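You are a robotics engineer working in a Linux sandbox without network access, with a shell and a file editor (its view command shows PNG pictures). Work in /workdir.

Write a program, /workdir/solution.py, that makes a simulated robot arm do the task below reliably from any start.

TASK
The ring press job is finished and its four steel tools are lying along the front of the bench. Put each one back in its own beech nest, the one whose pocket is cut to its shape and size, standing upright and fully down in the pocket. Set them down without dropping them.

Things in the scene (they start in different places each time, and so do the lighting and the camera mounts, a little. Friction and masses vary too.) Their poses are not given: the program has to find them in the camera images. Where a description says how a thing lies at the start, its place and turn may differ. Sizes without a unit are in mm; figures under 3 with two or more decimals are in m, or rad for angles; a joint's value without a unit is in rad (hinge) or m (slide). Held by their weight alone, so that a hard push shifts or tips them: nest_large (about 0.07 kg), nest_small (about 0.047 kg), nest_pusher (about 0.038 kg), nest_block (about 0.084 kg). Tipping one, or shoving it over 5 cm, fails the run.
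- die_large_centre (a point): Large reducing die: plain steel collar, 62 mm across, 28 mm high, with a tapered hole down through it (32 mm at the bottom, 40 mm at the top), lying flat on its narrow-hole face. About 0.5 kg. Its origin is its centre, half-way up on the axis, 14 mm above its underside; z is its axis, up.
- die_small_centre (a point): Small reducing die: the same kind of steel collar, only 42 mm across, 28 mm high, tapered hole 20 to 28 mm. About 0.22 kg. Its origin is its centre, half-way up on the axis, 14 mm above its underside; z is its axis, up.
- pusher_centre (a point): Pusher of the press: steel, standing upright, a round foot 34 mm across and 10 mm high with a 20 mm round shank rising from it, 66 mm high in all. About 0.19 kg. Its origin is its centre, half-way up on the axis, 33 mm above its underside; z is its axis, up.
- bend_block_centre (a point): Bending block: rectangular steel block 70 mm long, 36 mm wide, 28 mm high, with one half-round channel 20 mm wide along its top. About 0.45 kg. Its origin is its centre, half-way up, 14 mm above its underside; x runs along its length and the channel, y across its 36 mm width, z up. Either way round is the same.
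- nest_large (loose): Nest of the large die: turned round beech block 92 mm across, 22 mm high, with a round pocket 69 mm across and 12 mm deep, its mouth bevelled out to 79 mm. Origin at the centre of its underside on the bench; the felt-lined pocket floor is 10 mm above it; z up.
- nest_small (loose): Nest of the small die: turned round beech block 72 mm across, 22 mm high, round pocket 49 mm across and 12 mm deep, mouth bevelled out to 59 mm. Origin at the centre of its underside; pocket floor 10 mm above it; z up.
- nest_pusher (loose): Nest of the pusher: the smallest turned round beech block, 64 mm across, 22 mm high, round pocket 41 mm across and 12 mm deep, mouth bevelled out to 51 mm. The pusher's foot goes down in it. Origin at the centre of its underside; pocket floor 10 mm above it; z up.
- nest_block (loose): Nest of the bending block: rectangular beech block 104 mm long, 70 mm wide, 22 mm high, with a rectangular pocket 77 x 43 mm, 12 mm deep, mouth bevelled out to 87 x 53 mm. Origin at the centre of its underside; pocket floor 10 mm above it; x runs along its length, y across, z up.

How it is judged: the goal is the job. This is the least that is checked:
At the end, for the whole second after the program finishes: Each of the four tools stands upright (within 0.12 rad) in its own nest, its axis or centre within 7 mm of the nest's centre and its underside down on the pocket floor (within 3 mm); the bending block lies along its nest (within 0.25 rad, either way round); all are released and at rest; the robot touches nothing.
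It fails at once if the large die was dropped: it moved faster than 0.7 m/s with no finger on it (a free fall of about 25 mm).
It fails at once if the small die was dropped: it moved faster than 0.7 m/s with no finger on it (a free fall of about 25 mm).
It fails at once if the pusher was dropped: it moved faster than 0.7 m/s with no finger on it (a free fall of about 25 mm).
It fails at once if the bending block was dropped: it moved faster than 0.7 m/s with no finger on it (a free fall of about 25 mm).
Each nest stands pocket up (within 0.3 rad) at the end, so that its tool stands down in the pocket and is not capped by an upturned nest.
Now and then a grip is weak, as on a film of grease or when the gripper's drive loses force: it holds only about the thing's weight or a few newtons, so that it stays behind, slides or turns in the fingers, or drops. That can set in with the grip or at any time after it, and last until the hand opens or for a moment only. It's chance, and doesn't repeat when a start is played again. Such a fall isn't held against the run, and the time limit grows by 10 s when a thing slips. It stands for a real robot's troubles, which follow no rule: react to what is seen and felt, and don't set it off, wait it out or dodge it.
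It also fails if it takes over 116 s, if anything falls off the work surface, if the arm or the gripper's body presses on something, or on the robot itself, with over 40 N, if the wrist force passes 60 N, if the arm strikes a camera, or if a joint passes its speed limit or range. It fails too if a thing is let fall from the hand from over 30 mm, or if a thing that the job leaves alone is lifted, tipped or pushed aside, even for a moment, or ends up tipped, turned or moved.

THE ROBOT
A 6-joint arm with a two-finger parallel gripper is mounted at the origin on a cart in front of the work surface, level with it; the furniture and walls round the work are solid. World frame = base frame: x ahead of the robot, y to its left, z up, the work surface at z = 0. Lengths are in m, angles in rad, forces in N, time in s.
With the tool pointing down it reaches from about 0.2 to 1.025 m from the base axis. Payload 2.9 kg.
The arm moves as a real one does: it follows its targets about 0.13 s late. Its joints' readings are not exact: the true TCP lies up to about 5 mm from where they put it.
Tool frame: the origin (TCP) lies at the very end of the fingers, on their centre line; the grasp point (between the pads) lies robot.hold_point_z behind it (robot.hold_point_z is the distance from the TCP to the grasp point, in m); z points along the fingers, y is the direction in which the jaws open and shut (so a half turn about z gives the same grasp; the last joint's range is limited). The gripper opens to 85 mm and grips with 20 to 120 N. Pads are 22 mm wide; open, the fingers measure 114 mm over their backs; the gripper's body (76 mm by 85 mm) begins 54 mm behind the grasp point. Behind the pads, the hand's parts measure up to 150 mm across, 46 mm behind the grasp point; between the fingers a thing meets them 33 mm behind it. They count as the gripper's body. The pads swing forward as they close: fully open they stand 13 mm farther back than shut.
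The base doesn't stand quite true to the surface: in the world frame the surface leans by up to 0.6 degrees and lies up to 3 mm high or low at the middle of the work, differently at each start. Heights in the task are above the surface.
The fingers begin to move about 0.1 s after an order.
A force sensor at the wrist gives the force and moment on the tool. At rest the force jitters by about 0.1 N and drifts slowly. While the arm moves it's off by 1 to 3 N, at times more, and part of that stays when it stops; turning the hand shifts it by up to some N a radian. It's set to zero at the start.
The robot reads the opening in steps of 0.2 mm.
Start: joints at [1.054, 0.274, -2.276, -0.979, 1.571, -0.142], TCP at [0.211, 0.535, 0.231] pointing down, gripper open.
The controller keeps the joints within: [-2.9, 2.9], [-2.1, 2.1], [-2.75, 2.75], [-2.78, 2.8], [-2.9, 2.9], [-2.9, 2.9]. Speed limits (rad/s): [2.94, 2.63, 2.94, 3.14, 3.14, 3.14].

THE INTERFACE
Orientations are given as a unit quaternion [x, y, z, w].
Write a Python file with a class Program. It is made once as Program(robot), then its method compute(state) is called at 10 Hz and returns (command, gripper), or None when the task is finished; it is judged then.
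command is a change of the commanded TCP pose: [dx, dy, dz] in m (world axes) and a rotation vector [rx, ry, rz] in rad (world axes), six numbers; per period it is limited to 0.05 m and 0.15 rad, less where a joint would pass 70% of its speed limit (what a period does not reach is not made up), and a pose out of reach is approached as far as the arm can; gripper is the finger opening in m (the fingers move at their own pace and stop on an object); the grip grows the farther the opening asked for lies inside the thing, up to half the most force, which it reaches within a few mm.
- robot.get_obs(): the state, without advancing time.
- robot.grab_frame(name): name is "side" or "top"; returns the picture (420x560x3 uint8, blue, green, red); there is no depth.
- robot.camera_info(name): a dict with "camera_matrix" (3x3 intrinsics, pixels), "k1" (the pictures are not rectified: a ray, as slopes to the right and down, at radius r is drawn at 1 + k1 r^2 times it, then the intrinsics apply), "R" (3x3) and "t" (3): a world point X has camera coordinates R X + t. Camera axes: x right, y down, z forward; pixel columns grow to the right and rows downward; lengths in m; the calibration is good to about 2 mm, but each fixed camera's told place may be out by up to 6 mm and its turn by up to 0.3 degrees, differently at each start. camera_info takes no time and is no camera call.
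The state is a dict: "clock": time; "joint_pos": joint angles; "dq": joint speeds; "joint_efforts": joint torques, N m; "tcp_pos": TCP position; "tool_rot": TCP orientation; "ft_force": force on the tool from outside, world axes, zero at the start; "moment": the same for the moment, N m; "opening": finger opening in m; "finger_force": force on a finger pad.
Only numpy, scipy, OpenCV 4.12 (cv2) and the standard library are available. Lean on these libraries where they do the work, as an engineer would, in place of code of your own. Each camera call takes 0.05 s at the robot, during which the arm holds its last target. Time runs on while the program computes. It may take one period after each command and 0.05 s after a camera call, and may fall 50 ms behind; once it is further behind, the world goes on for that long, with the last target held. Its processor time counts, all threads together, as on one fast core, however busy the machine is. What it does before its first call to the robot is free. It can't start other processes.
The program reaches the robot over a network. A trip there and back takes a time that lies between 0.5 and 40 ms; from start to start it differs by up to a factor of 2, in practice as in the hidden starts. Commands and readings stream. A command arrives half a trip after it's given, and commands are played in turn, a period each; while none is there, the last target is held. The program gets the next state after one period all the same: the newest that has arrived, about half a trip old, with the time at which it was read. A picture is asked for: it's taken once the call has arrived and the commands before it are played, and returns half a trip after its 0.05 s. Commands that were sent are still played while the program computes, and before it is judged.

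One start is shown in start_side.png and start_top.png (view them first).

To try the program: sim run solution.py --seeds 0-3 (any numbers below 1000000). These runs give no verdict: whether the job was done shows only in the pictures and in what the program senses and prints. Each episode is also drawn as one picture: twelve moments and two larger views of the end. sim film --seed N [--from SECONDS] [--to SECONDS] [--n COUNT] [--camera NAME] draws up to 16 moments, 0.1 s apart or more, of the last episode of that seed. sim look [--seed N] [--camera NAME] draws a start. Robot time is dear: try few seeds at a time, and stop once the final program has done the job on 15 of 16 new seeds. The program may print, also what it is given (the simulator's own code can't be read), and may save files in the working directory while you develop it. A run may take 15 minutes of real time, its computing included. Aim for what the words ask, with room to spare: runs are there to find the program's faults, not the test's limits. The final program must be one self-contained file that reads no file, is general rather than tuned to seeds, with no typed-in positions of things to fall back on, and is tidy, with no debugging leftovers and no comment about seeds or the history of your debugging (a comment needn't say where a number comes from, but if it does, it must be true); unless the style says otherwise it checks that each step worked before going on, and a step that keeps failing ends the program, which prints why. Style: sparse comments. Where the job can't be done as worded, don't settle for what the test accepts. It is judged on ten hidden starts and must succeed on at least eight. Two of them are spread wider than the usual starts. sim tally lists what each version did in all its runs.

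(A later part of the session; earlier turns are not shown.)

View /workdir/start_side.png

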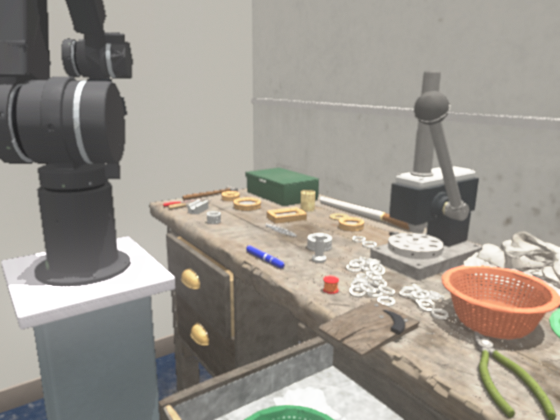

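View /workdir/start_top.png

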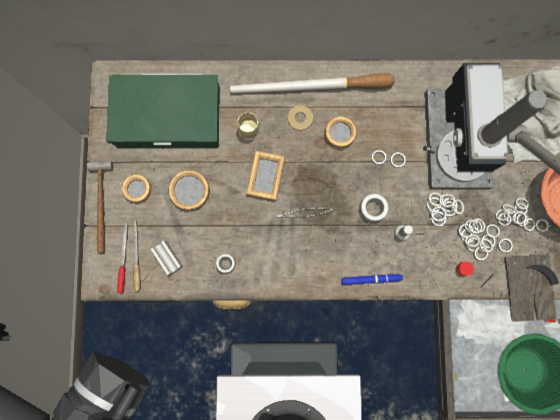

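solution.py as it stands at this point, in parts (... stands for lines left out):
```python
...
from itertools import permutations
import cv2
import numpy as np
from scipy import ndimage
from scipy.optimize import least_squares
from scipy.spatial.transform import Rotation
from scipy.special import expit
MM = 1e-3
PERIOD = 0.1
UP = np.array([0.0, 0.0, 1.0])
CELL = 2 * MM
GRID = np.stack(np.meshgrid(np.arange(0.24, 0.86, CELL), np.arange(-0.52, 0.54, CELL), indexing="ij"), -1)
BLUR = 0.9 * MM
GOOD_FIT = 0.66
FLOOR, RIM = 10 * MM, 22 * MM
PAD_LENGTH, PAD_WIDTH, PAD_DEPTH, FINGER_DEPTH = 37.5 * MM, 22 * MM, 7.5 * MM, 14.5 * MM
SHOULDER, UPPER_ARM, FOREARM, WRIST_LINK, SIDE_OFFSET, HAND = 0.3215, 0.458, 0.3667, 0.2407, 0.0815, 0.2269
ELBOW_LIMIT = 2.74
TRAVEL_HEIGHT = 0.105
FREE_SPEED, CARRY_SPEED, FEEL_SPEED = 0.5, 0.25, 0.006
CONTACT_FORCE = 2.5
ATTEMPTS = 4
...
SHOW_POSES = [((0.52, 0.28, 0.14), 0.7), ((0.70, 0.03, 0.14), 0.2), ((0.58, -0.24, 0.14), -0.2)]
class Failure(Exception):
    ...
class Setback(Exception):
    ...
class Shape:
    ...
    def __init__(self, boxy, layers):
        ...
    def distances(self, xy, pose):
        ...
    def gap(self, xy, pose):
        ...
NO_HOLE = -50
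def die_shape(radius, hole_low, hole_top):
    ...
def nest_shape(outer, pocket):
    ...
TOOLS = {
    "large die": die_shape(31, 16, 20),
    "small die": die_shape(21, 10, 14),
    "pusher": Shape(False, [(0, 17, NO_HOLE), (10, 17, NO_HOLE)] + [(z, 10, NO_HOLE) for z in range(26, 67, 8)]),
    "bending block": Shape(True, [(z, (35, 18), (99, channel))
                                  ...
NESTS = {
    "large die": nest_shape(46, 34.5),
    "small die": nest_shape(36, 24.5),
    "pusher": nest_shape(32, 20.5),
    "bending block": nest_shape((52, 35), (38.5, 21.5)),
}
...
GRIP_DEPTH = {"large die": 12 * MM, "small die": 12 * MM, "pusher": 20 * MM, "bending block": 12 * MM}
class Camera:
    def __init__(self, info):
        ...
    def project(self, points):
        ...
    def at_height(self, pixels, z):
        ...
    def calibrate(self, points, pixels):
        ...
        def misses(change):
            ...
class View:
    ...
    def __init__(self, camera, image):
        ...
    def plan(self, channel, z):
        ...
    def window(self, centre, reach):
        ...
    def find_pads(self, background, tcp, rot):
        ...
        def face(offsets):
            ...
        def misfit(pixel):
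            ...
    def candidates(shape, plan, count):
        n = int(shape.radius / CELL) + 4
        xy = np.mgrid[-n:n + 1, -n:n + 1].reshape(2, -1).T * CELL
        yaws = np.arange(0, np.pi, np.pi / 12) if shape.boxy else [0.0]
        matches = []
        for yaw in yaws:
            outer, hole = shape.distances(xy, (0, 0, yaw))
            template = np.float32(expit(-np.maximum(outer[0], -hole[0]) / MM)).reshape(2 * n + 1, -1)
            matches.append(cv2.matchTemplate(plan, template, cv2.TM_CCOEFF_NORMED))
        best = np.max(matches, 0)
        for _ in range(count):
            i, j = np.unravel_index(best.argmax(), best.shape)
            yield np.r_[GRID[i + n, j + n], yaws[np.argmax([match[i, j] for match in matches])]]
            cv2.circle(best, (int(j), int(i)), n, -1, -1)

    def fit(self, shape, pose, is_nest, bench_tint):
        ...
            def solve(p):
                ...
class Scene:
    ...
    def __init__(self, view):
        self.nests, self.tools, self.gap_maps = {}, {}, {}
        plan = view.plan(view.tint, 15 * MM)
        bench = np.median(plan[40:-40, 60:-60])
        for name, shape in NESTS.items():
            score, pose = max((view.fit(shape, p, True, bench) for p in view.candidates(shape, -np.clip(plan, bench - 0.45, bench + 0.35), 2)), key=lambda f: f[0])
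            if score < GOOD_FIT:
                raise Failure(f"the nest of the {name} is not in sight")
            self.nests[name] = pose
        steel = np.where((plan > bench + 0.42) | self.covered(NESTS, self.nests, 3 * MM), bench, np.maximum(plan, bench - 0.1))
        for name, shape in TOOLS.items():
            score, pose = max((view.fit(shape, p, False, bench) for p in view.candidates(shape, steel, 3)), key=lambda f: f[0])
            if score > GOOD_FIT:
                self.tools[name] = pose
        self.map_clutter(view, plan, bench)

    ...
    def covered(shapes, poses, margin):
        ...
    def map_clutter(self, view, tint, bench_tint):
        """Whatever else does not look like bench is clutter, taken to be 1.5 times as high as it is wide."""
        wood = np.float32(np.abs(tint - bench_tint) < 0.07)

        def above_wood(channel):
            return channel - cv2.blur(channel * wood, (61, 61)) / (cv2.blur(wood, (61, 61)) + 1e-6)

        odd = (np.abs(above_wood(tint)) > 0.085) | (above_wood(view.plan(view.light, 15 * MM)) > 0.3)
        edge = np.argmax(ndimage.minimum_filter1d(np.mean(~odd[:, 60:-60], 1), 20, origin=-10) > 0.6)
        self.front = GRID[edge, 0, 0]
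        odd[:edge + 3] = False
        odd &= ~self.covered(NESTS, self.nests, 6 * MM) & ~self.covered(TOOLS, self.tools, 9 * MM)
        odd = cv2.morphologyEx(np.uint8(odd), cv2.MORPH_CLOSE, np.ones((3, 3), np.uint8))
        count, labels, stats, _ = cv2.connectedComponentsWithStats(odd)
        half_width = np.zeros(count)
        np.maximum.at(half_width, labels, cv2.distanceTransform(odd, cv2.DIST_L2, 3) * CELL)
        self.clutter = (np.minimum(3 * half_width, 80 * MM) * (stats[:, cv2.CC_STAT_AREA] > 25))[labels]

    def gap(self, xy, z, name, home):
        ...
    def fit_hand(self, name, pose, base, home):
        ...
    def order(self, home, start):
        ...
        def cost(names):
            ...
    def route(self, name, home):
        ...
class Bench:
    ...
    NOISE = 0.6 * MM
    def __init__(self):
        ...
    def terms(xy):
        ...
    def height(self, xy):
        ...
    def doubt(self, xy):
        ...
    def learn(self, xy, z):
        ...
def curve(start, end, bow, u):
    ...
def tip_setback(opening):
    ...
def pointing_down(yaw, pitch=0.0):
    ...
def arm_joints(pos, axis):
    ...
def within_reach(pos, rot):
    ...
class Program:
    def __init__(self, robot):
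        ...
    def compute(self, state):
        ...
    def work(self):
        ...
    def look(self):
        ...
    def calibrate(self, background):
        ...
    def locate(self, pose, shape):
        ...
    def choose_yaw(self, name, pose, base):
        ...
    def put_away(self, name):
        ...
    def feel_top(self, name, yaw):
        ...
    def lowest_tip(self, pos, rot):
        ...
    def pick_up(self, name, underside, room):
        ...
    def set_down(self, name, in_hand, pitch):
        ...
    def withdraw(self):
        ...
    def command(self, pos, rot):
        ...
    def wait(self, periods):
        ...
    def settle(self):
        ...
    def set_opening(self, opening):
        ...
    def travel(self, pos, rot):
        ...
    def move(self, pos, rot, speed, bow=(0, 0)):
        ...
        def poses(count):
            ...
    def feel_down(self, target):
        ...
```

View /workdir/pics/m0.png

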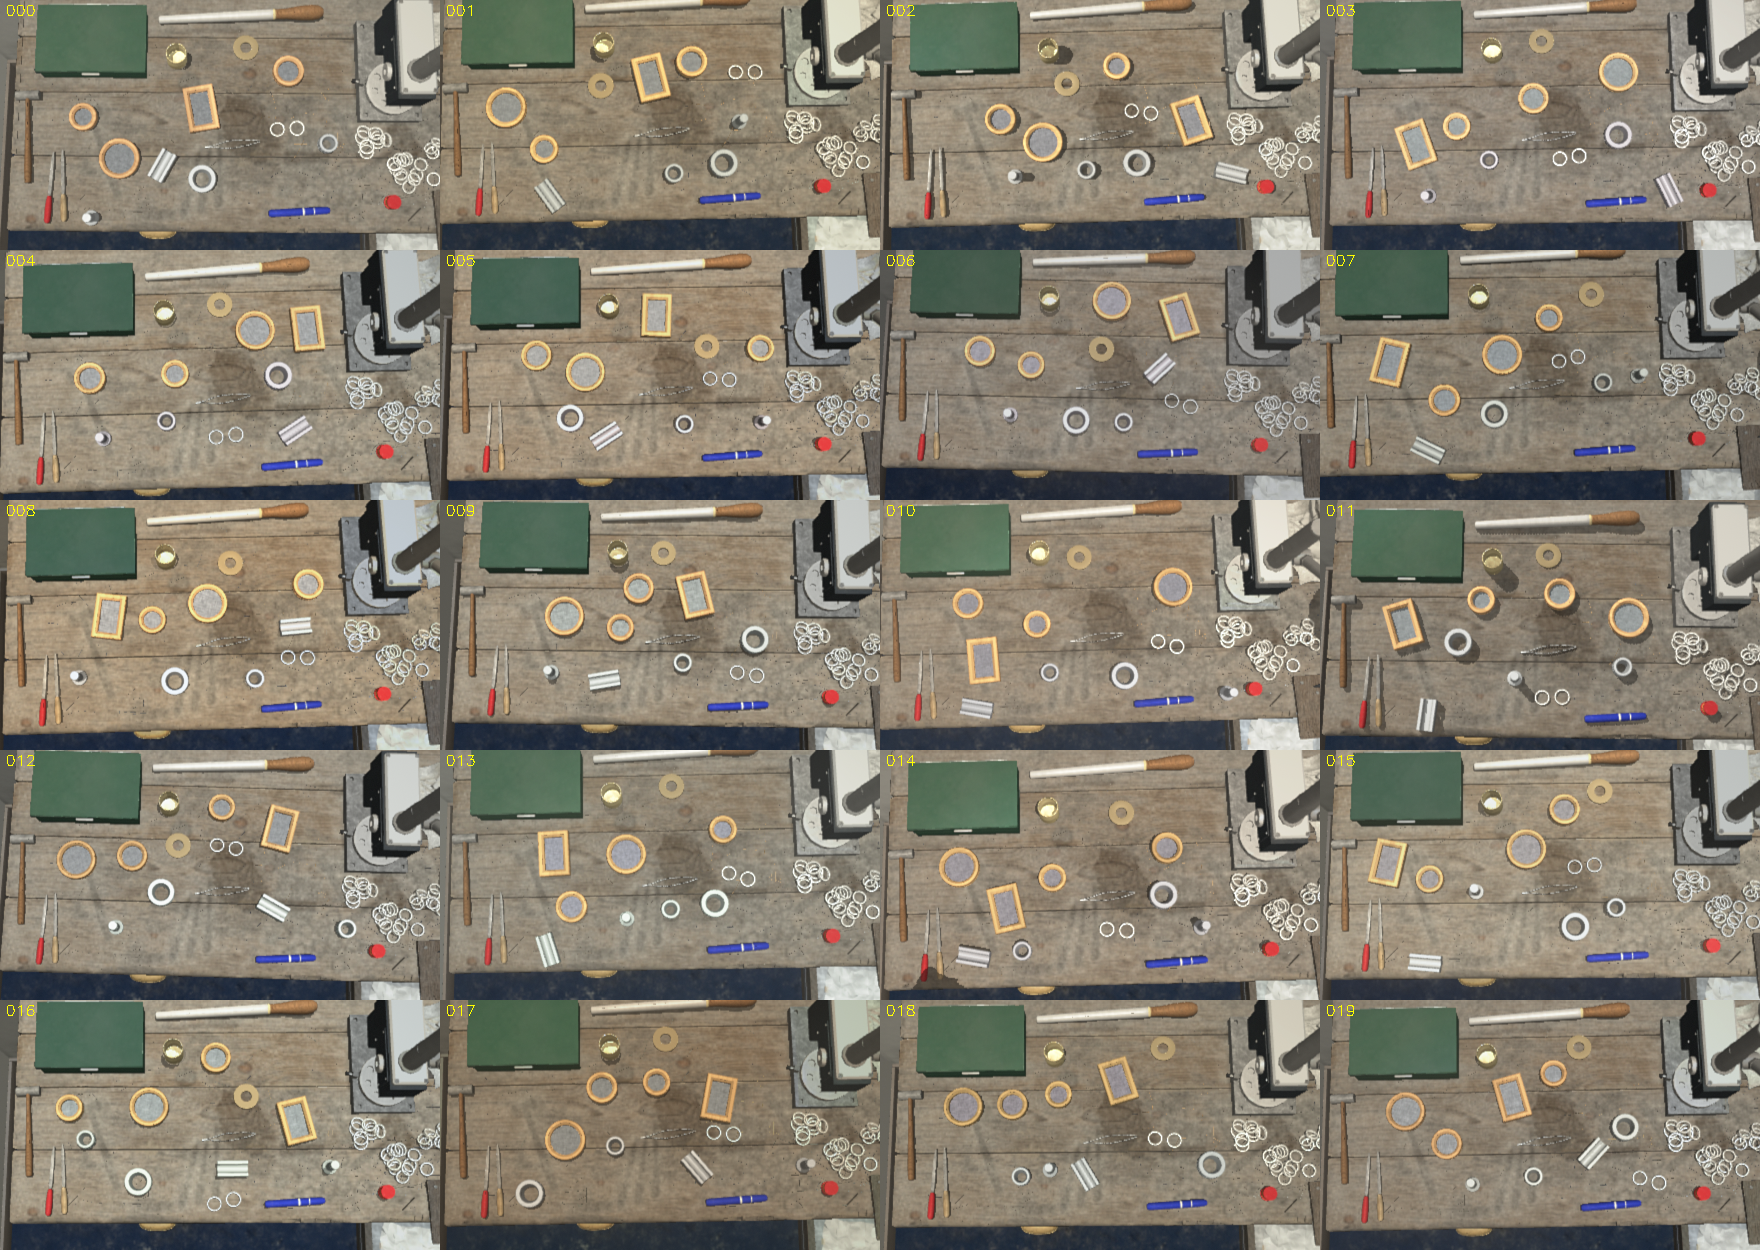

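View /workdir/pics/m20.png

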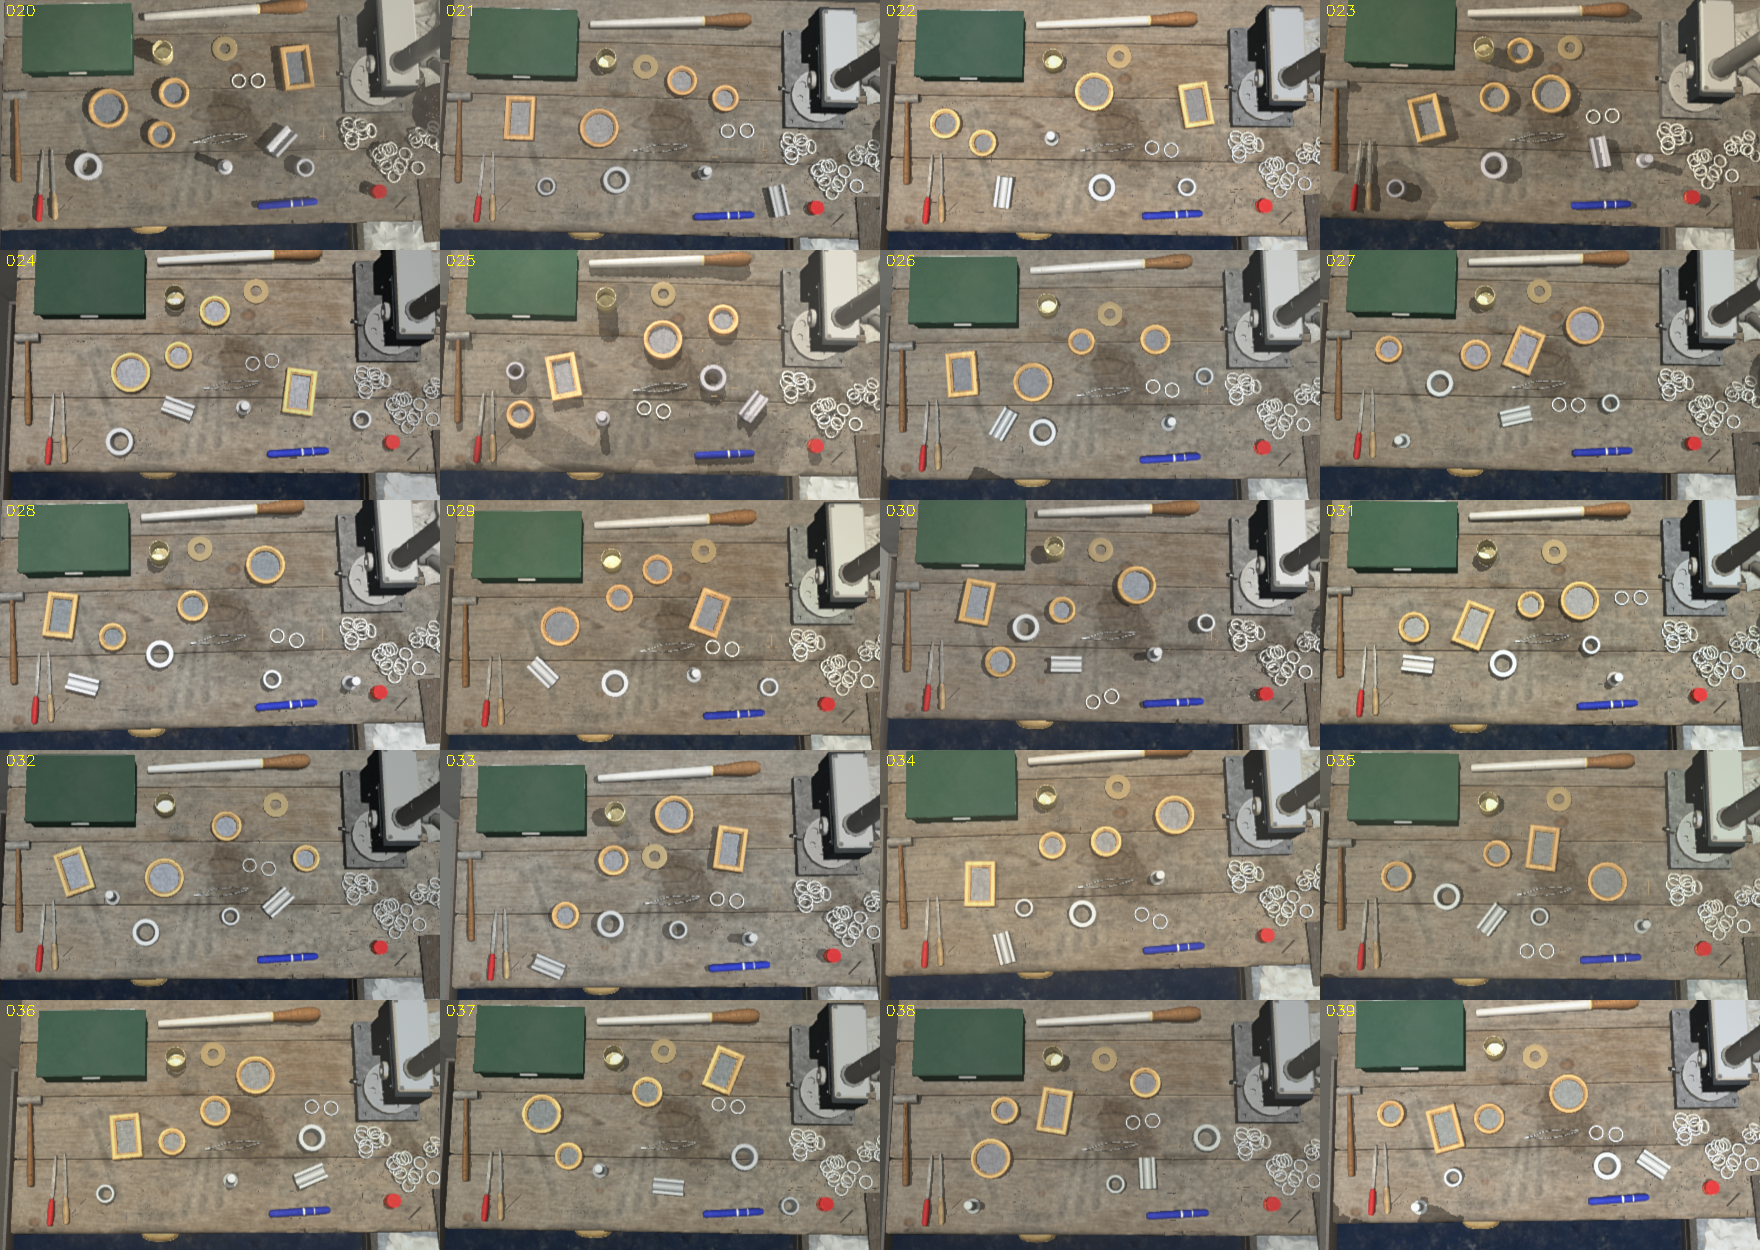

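```bash
cd /workdir; python3 - <<'EOF'
import sys,glob,pickle,time; sys.path.insert(0,'.')
from solution import *
np.set_printoptions(precision=3,suppress=True,linewidth=200)
d=pickle.load(open('data/s015.pkl','rb')); v=View(Camera(d['top_info']),d['top']); sc=Scene(v)
plan=v.plan(v.tint,.015); bench=np.median(plan[40:-40,60:-60])
steel = np.where((plan > bench + 0.42) | sc.covered(NESTS, sc.nests, 3 * MM), bench, np.maximum(plan, bench - 0.1))
s=TOOLS['bending block']; print(bench,steel.dtype)
for p in v.candidates(s,steel,6): print(p,v.fit(s,p,False,bench))
cv2.imwrite('pics/t.png',cv2.resize(np.uint8(np.clip(128+(steel-bench)*400,0,255))[::-1,::-1],None,fx=2,fy=2))
EOF
```

View /workdir/pics/t.png

```text
-0.19916424 float32
[ 0.79  -0.202  1.571] (np.float64(0.3538248818658216), array([ 0.785, -0.207,  1.537]))
[0.294 0.046 1.571] (np.float64(0.3594102432749614), array([0.285, 0.034, 1.912]))
[ 0.296 -0.008  1.571] (np.float64(0.4240804454577872), array([ 0.294, -0.005,  1.584]))
[0.434 0.238 0.524] (np.float64(0.281313913009113), array([0.433, 0.237, 0.63 ]))
[0.286 0.102 1.833] (np.float64(0.3185363126918369), array([0.278, 0.104, 1.73 ]))
[ 0.812 -0.05   1.571] (np.float64(0.14451576571612823), array([ 0.814, -0.053,  1.815]))
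```

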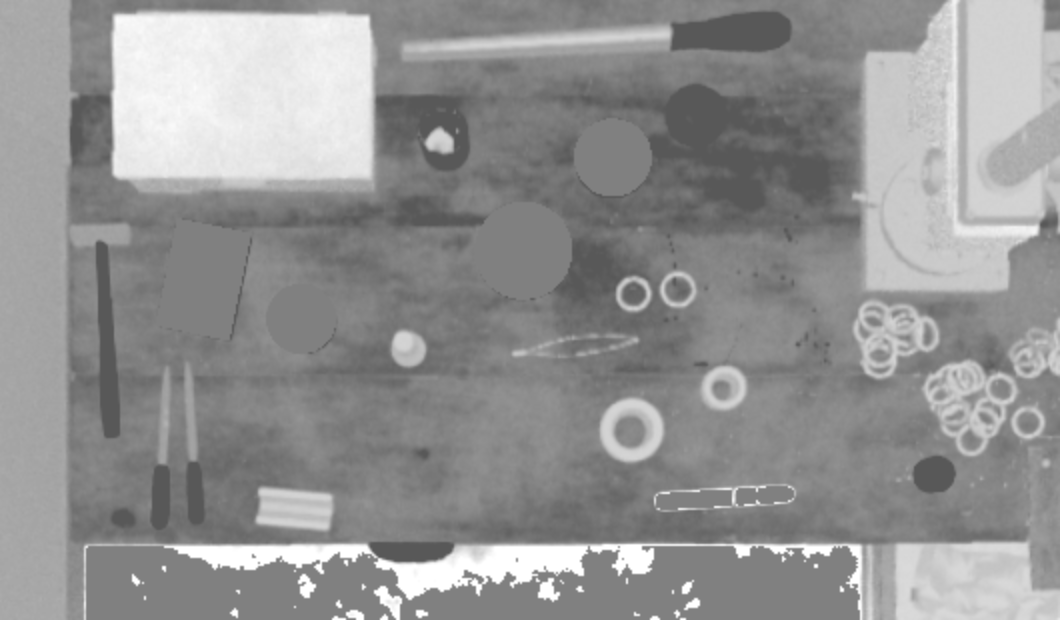

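```bash
cd /workdir; python3 - <<'EOF'
import re
t=open('solution.py').read()
t=t.replace('''            template = np.float32(expit(-np.maximum(outer[0], -hole[0]) / MM)).reshape(2 * n + 1, -1)
            matches.append(cv2.matchTemplate(plan, template, cv2.TM_CCOEFF_NORMED))
''','''            body = np.float32(expit(-np.maximum(outer[0], -hole[0]) / MM)).reshape(2 * n + 1, -1)
            weight = np.float32(outer[0] < 7 * MM).reshape(body.shape)
            weight /= weight.sum()
            body -= (body * weight).sum()
            product, mean, square = (cv2.matchTemplate(a, b, cv2.TM_CCORR)
                                     for a, b in ((plan, body * weight), (plan, weight), (plan * plan, weight)))
            matches.append(product / np.sqrt(square - mean * mean + 0.02 ** 2))
''')
t=t.replace('''        bench = np.median(plan[40:-40, 60:-60])
''','''        bench = np.median(plan[40:-40, 60:-60])
        wooden = np.mean(np.abs(plan[:, 60:-60] - bench) < 0.1, 1) > 0.5
        edge = np.argmax(ndimage.minimum_filter1d(wooden, 10, origin=-5)) + 2
        self.front = GRID[edge, 0, 0]
        plan[:edge] = bench
''')
t=t.replace('''        edge = np.argmax(ndimage.minimum_filter1d(np.mean(~odd[:, 60:-60], 1), 20, origin=-10) > 0.6)
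        self.front = GRID[edge, 0, 0]
        odd[:edge + 3] = False
''','''        odd &= GRID[..., 0] > self.front
''')
open('solution.py','w').write(t)
EOF
OMP_NUM_THREADS=1 python3 dev/tscene.py
```

```text
0.9640473386450118 [-2.237 -2.801]
[ 0. -0. -0.  0.]
0.970400985225325 [-1.447 -3.019]
[ 0. -0. -0.  0.]
0.9700187044046774 [-0.831 -3.118]
[ 0. -0. -0.  0.]
0.1735238490942379
000 0.66 0.04 front 0.324  | small r29 c0.00 0.00 h22 | bendi r20 c0.04 0.00 h22 | large r61 c0.00 0.00 h22 | pushe r10 c0.38 0.00 h22 0.01
001 0.67 0.04 front 0.318  | pushe r91 c0.00 0.00 h22 | bendi r 0 c2.00 0.35 h50 | small r47 c0.00 0.00 h22 | large r55 c0.00 0.00 h22 0.01
002 0.65 0.04 front 0.326  | bendi r35 c0.00 0.00 h22 | large r50 c0.00 0.00 h22 | small r40 c0.00 0.00 h30 | pushe r75 c0.00 0.00 h22 0.01
003 0.67 0.04 front 0.322  | large r40 c0.00 0.00 h22 | bendi r12 c1.25 0.00 h60 | pushe r24 c0.00 0.00 h22 | small r47 c0.00 0.00 h22 0.01
004 0.68 0.04 front 0.316  | bendi r32 c1.40 0.82 h22 | large r37 c0.00 0.00 h22 | small r42 c0.00 0.00 h22 | pushe r68 c0.00 0.00 h22 0.01
005 0.69 0.04 front 0.320  | pushe r53 c0.00 0.00 h22 | small r59 c0.00 0.00 h22 | large r28 c0.00 0.00 h22 | bendi r33 c1.34 0.42 h22 0.01
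006 0.71 0.04 front 0.322  | bendi r49 c0.00 0.17 h22 | small r43 c0.00 0.00 h22 | pushe r82 c0.00 0.00 h22 | large r67 c0.00 0.00 h22 0.01
007 0.71 0.04 front 0.324  | pushe r47 c0.00 0.00 h22 | small r35 c0.00 0.00 h22 | bendi r 0 c2.00 0.00 h60 | large r35 c0.00 0.00 h22 0.01
008 0.70 0.04 front 0.320  | large r62 c0.00 0.00 h22 | bendi r 0 c1.00 0.00 h30 | small r38 c0.00 0.00 h22 | pushe r26 c0.00 0.00 h22 0.01
009 0.72 0.05 front 0.328  | large r46 c0.00 0.00 h22 | pushe r75 c0.00 0.00 h22 | bendi r44 c0.96 0.00 h22 | small r42 c0.00 0.00 h22 0.01
010 0.74 0.05 front 0.322  | large r44 c0.00 0.00 h22 | pushe r27 c0.00 0.00 h22 | small r62 c0.00 0.00 h22 | bendi r 0 c2.00 0.00 h50 0.01
011 0.84 0.03 front 0.314  | small r58 c0.00 0.00 h22 | pushe r217 c0.00 0.00 h22 | bendi r 7 c0.54 0.00 h50 | large r27 c0.00 0.00 h22 0.01
012 0.77 0.06 front 0.322  | bendi r63 c0.00 0.00 h22 | small r15 c0.20 0.00 h22 | large r43 c0.00 0.00 h22 | pushe r63 c0.00 0.00 h30 0.02
013 0.62 0.05 front 0.326  | large r34 c0.00 0.00 h22 | pushe r192 c0.00 0.00 h22 | small r50 c0.00 0.00 h22 | bendi r 3 c0.77 0.00 h50 0.01
014 0.68 0.04 front 0.318  | pushe r54 c0.00 0.00 h22 | bendi r 2 c1.88 0.00 h50 | small r33 c0.00 0.00 h22 | large r28 c0.00 0.00 h40 0.01
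015 0.84 0.06 front 0.320  | small r34 c0.00 0.00 h22 | large r50 c0.00 0.00 h22 | bendi r 2 c1.67 0.00 h50 | pushe r148 c0.00 0.00 h22 0.02
016 0.77 0.05 front 0.318  | large r46 c0.00 0.00 h22 | small r19 c0.06 0.00 h22 | bendi r20 c0.72 0.00 h22 | pushe r48 c0.00 0.00 h22 0.02
017 0.86 0.05 front 0.316  | bendi r37 c0.00 0.00 h22 | pushe r26 c0.00 0.00 h22 | small r25 c0.00 0.00 h22 | large r16 c0.12 0.00 h30 0.01
018 0.93 0.06 front 0.322  | large r29 c0.00 0.00 h30 | small r36 c0.00 0.00 h22 | pushe r96 c0.00 0.00 h22 | bendi r62 c0.00 0.00 h22 0.01
019 0.83 0.07 front 0.324  | bendi r54 c0.00 0.00 h22 | small r62 c0.00 0.00 h22 | pushe r87 c0.00 0.00 h22 | large r44 c0.00 0.00 h40 0.02
020 0.90 0.06 front 0.320  | bendi r26 c0.00 0.01 h22 | small r56 c0.00 0.00 h22 | pushe r252 c0.00 0.00 h22 | large r33 c0.00 0.00 h22 0.01
021 0.83 0.06 front 0.326  | bendi r27 c1.60 0.00 h70 | large r64 c0.00 0.00 h22 | small r68 c0.00 0.00 h22 | pushe r80 c0.00 0.00 h22 0.02
022 0.87 0.05 front 0.320  | bendi r 0 c1.61 0.00 h30 | pushe r132 c0.00 0.00 h22 | large r60 c0.00 0.00 h22 | small r41 c0.00 0.00 h22 0.01
023 0.93 0.07 front 0.322  | pushe r91 c0.00 0.00 h30 | large r48 c0.00 0.00 h22 | bendi r53 c0.00 0.00 h22 | small r18 c1.07 0.00 h40 0.01
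024 0.91 0.05 front 0.316  | pushe r91 c0.00 0.00 h22 | large r22 c0.61 0.00 h50 | bendi r42 c0.00 0.00 h22 | small r25 c0.39 0.00 h40 0.01
025 0.83 0.05 front 0.316  | bendi r50 c0.00 0.00 h22 | pushe r144 c0.00 0.00 h22 | small r33 c0.00 0.00 h40 | large r27 c0.00 0.00 h22 0.01
026 0.85 0.05 front 0.316  | small r 1 c0.97 0.00 h22 | pushe r124 c0.00 0.00 h22 | large r27 c0.00 0.00 h22 | bendi r46 c0.00 0.00 h22 0.01
027 0.66 0.04 front 0.324  | small r26 c0.00 0.00 h22 | bendi r32 c0.20 0.00 h22 | pushe r18 c0.07 0.00 h22 | large r34 c0.00 0.00 h22 0.01
028 0.64 0.05 front 0.320  | small r36 c0.00 0.00 h22 | large r27 c0.00 0.14 h30 | pushe r27 c0.00 0.00 h22 | bendi r37 c0.19 0.00 h22 0.01
029 0.52 0.03 front 0.320  | small r39 c0.00 0.00 h22 | large r60 c0.00 0.00 h22 | bendi r33 c0.00 0.00 h22 | pushe r73 c0.00 0.00 h22 0.01
030 0.59 0.04 front 0.316  | small r16 c0.17 0.00 h30 | large r26 c0.00 0.00 h22 | pushe r91 c0.00 0.00 h22 | bendi r56 c0.00 0.00 h22 0.01
031 0.62 0.04 front 0.328  | pushe r36 c0.00 0.00 h22 | large r25 c0.00 0.00 h22 | small r28 c0.00 0.00 h22 | bendi r18 c0.08 0.00 h22 0.01
032 0.58 0.04 front 0.322  | bendi r31 c0.00 0.00 h22 | large r60 c0.00 0.00 h22 | pushe r110 c0.00 0.00 h22 | small r47 c0.00 0.00 h22 0.01
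033 0.83 0.06 front 0.320  | pushe r39 c0.00 0.00 h22 | bendi r 0 c3.00 0.00 h80 | small r56 c0.00 0.04 h22 | large r33 c0.00 0.00 h40 0.01
034 0.88 0.05 front 0.318  | pushe r135 c0.00 0.00 h22 | bendi r 6 c0.57 0.00 h40 | small r32 c0.00 0.00 h22 | large r49 c0.00 0.00 h22 0.01
035 0.84 0.05 front 0.320  | bendi r52 c0.00 0.00 h22 | small r40 c0.00 0.00 h22 | large r46 c0.00 0.00 h22 | pushe r98 c0.00 0.00 h22 0.02
036 0.64 0.03 front 0.316  | large r23 c0.01 0.00 h22 | bendi r35 c0.25 0.00 h22 | small r42 c0.00 0.00 h22 | pushe r81 c0.00 0.00 h22 0.01
037 0.66 0.04 front 0.326  | small r20 c0.78 0.00 h60 | bendi r39 c1.08 0.40 h30 | large r65 c0.00 0.00 h22 | pushe r96 c0.00 0.00 h22 0.01
038 0.70 0.05 front 0.326  | large r45 c0.00 0.00 h30 | pushe r18 c0.51 0.00 h40 | small r27 c0.00 0.00 h22 | bendi r51 c0.00 0.01 h22 0.01
039 0.77 0.05 front 0.322  | bendi r34 c1.32 0.00 h30 | pushe r 9 c0.43 0.00 h22 | small r44 c0.00 0.00 h22 | large r46 c0.00 0.00 h22 0.01
```

```bash
cd /workdir; python3 - <<'EOF'
t=open('solution.py').read()
t=t.replace('''        wood = np.float32(np.abs(tint - bench_tint) < 0.07)

        def above_wood(channel):
            return channel - cv2.blur(channel * wood, (61, 61)) / (cv2.blur(wood, (61, 61)) + 1e-6)

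        odd = (np.abs(above_wood(tint)) > 0.085) | (above_wood(view.plan(view.light, 15 * MM)) > 0.3)
        odd &= GRID[..., 0] > self.front
''','''        on_bench = GRID[..., 0] > self.front
        wood = np.float32(on_bench & (np.abs(tint - bench_tint) < 0.07))
        wood_tint = (cv2.blur(tint * wood, (61, 61)) + 0.01 * bench_tint) / (cv2.blur(wood, (61, 61)) + 0.01)
        light = view.plan(view.light, 15 * MM)
        odd = on_bench & ((np.abs(tint - wood_tint) > 0.085) | (light > np.percentile(light[wood > 0], 75) + 0.25))
''')
open('solution.py','w').write(t)
EOF
OMP_NUM_THREADS=1 python3 dev/tscene.py | grep -E 'c[12]\.|c0\.[5-9]|h[5-8]0'
```

View /workdir/pics/m20.png

```text
008 0.95 0.06 front 0.320  | large r68 c0.00 0.00 h22 | bendi r 0 c1.00 0.00 h30 | small r38 c0.00 0.00 h22 | pushe r161 c0.00 0.00 h22 0.02
021 0.81 0.06 front 0.326  | bendi r27 c0.38 0.00 h70 | large r64 c0.00 0.00 h22 | small r86 c0.00 0.00 h22 | pushe r189 c0.00 0.00 h22 0.02
022 0.81 0.06 front 0.320  | bendi r 0 c1.61 0.00 h30 | pushe r132 c0.00 0.00 h22 | large r65 c0.00 0.00 h22 | small r41 c0.00 0.00 h22 0.01
```

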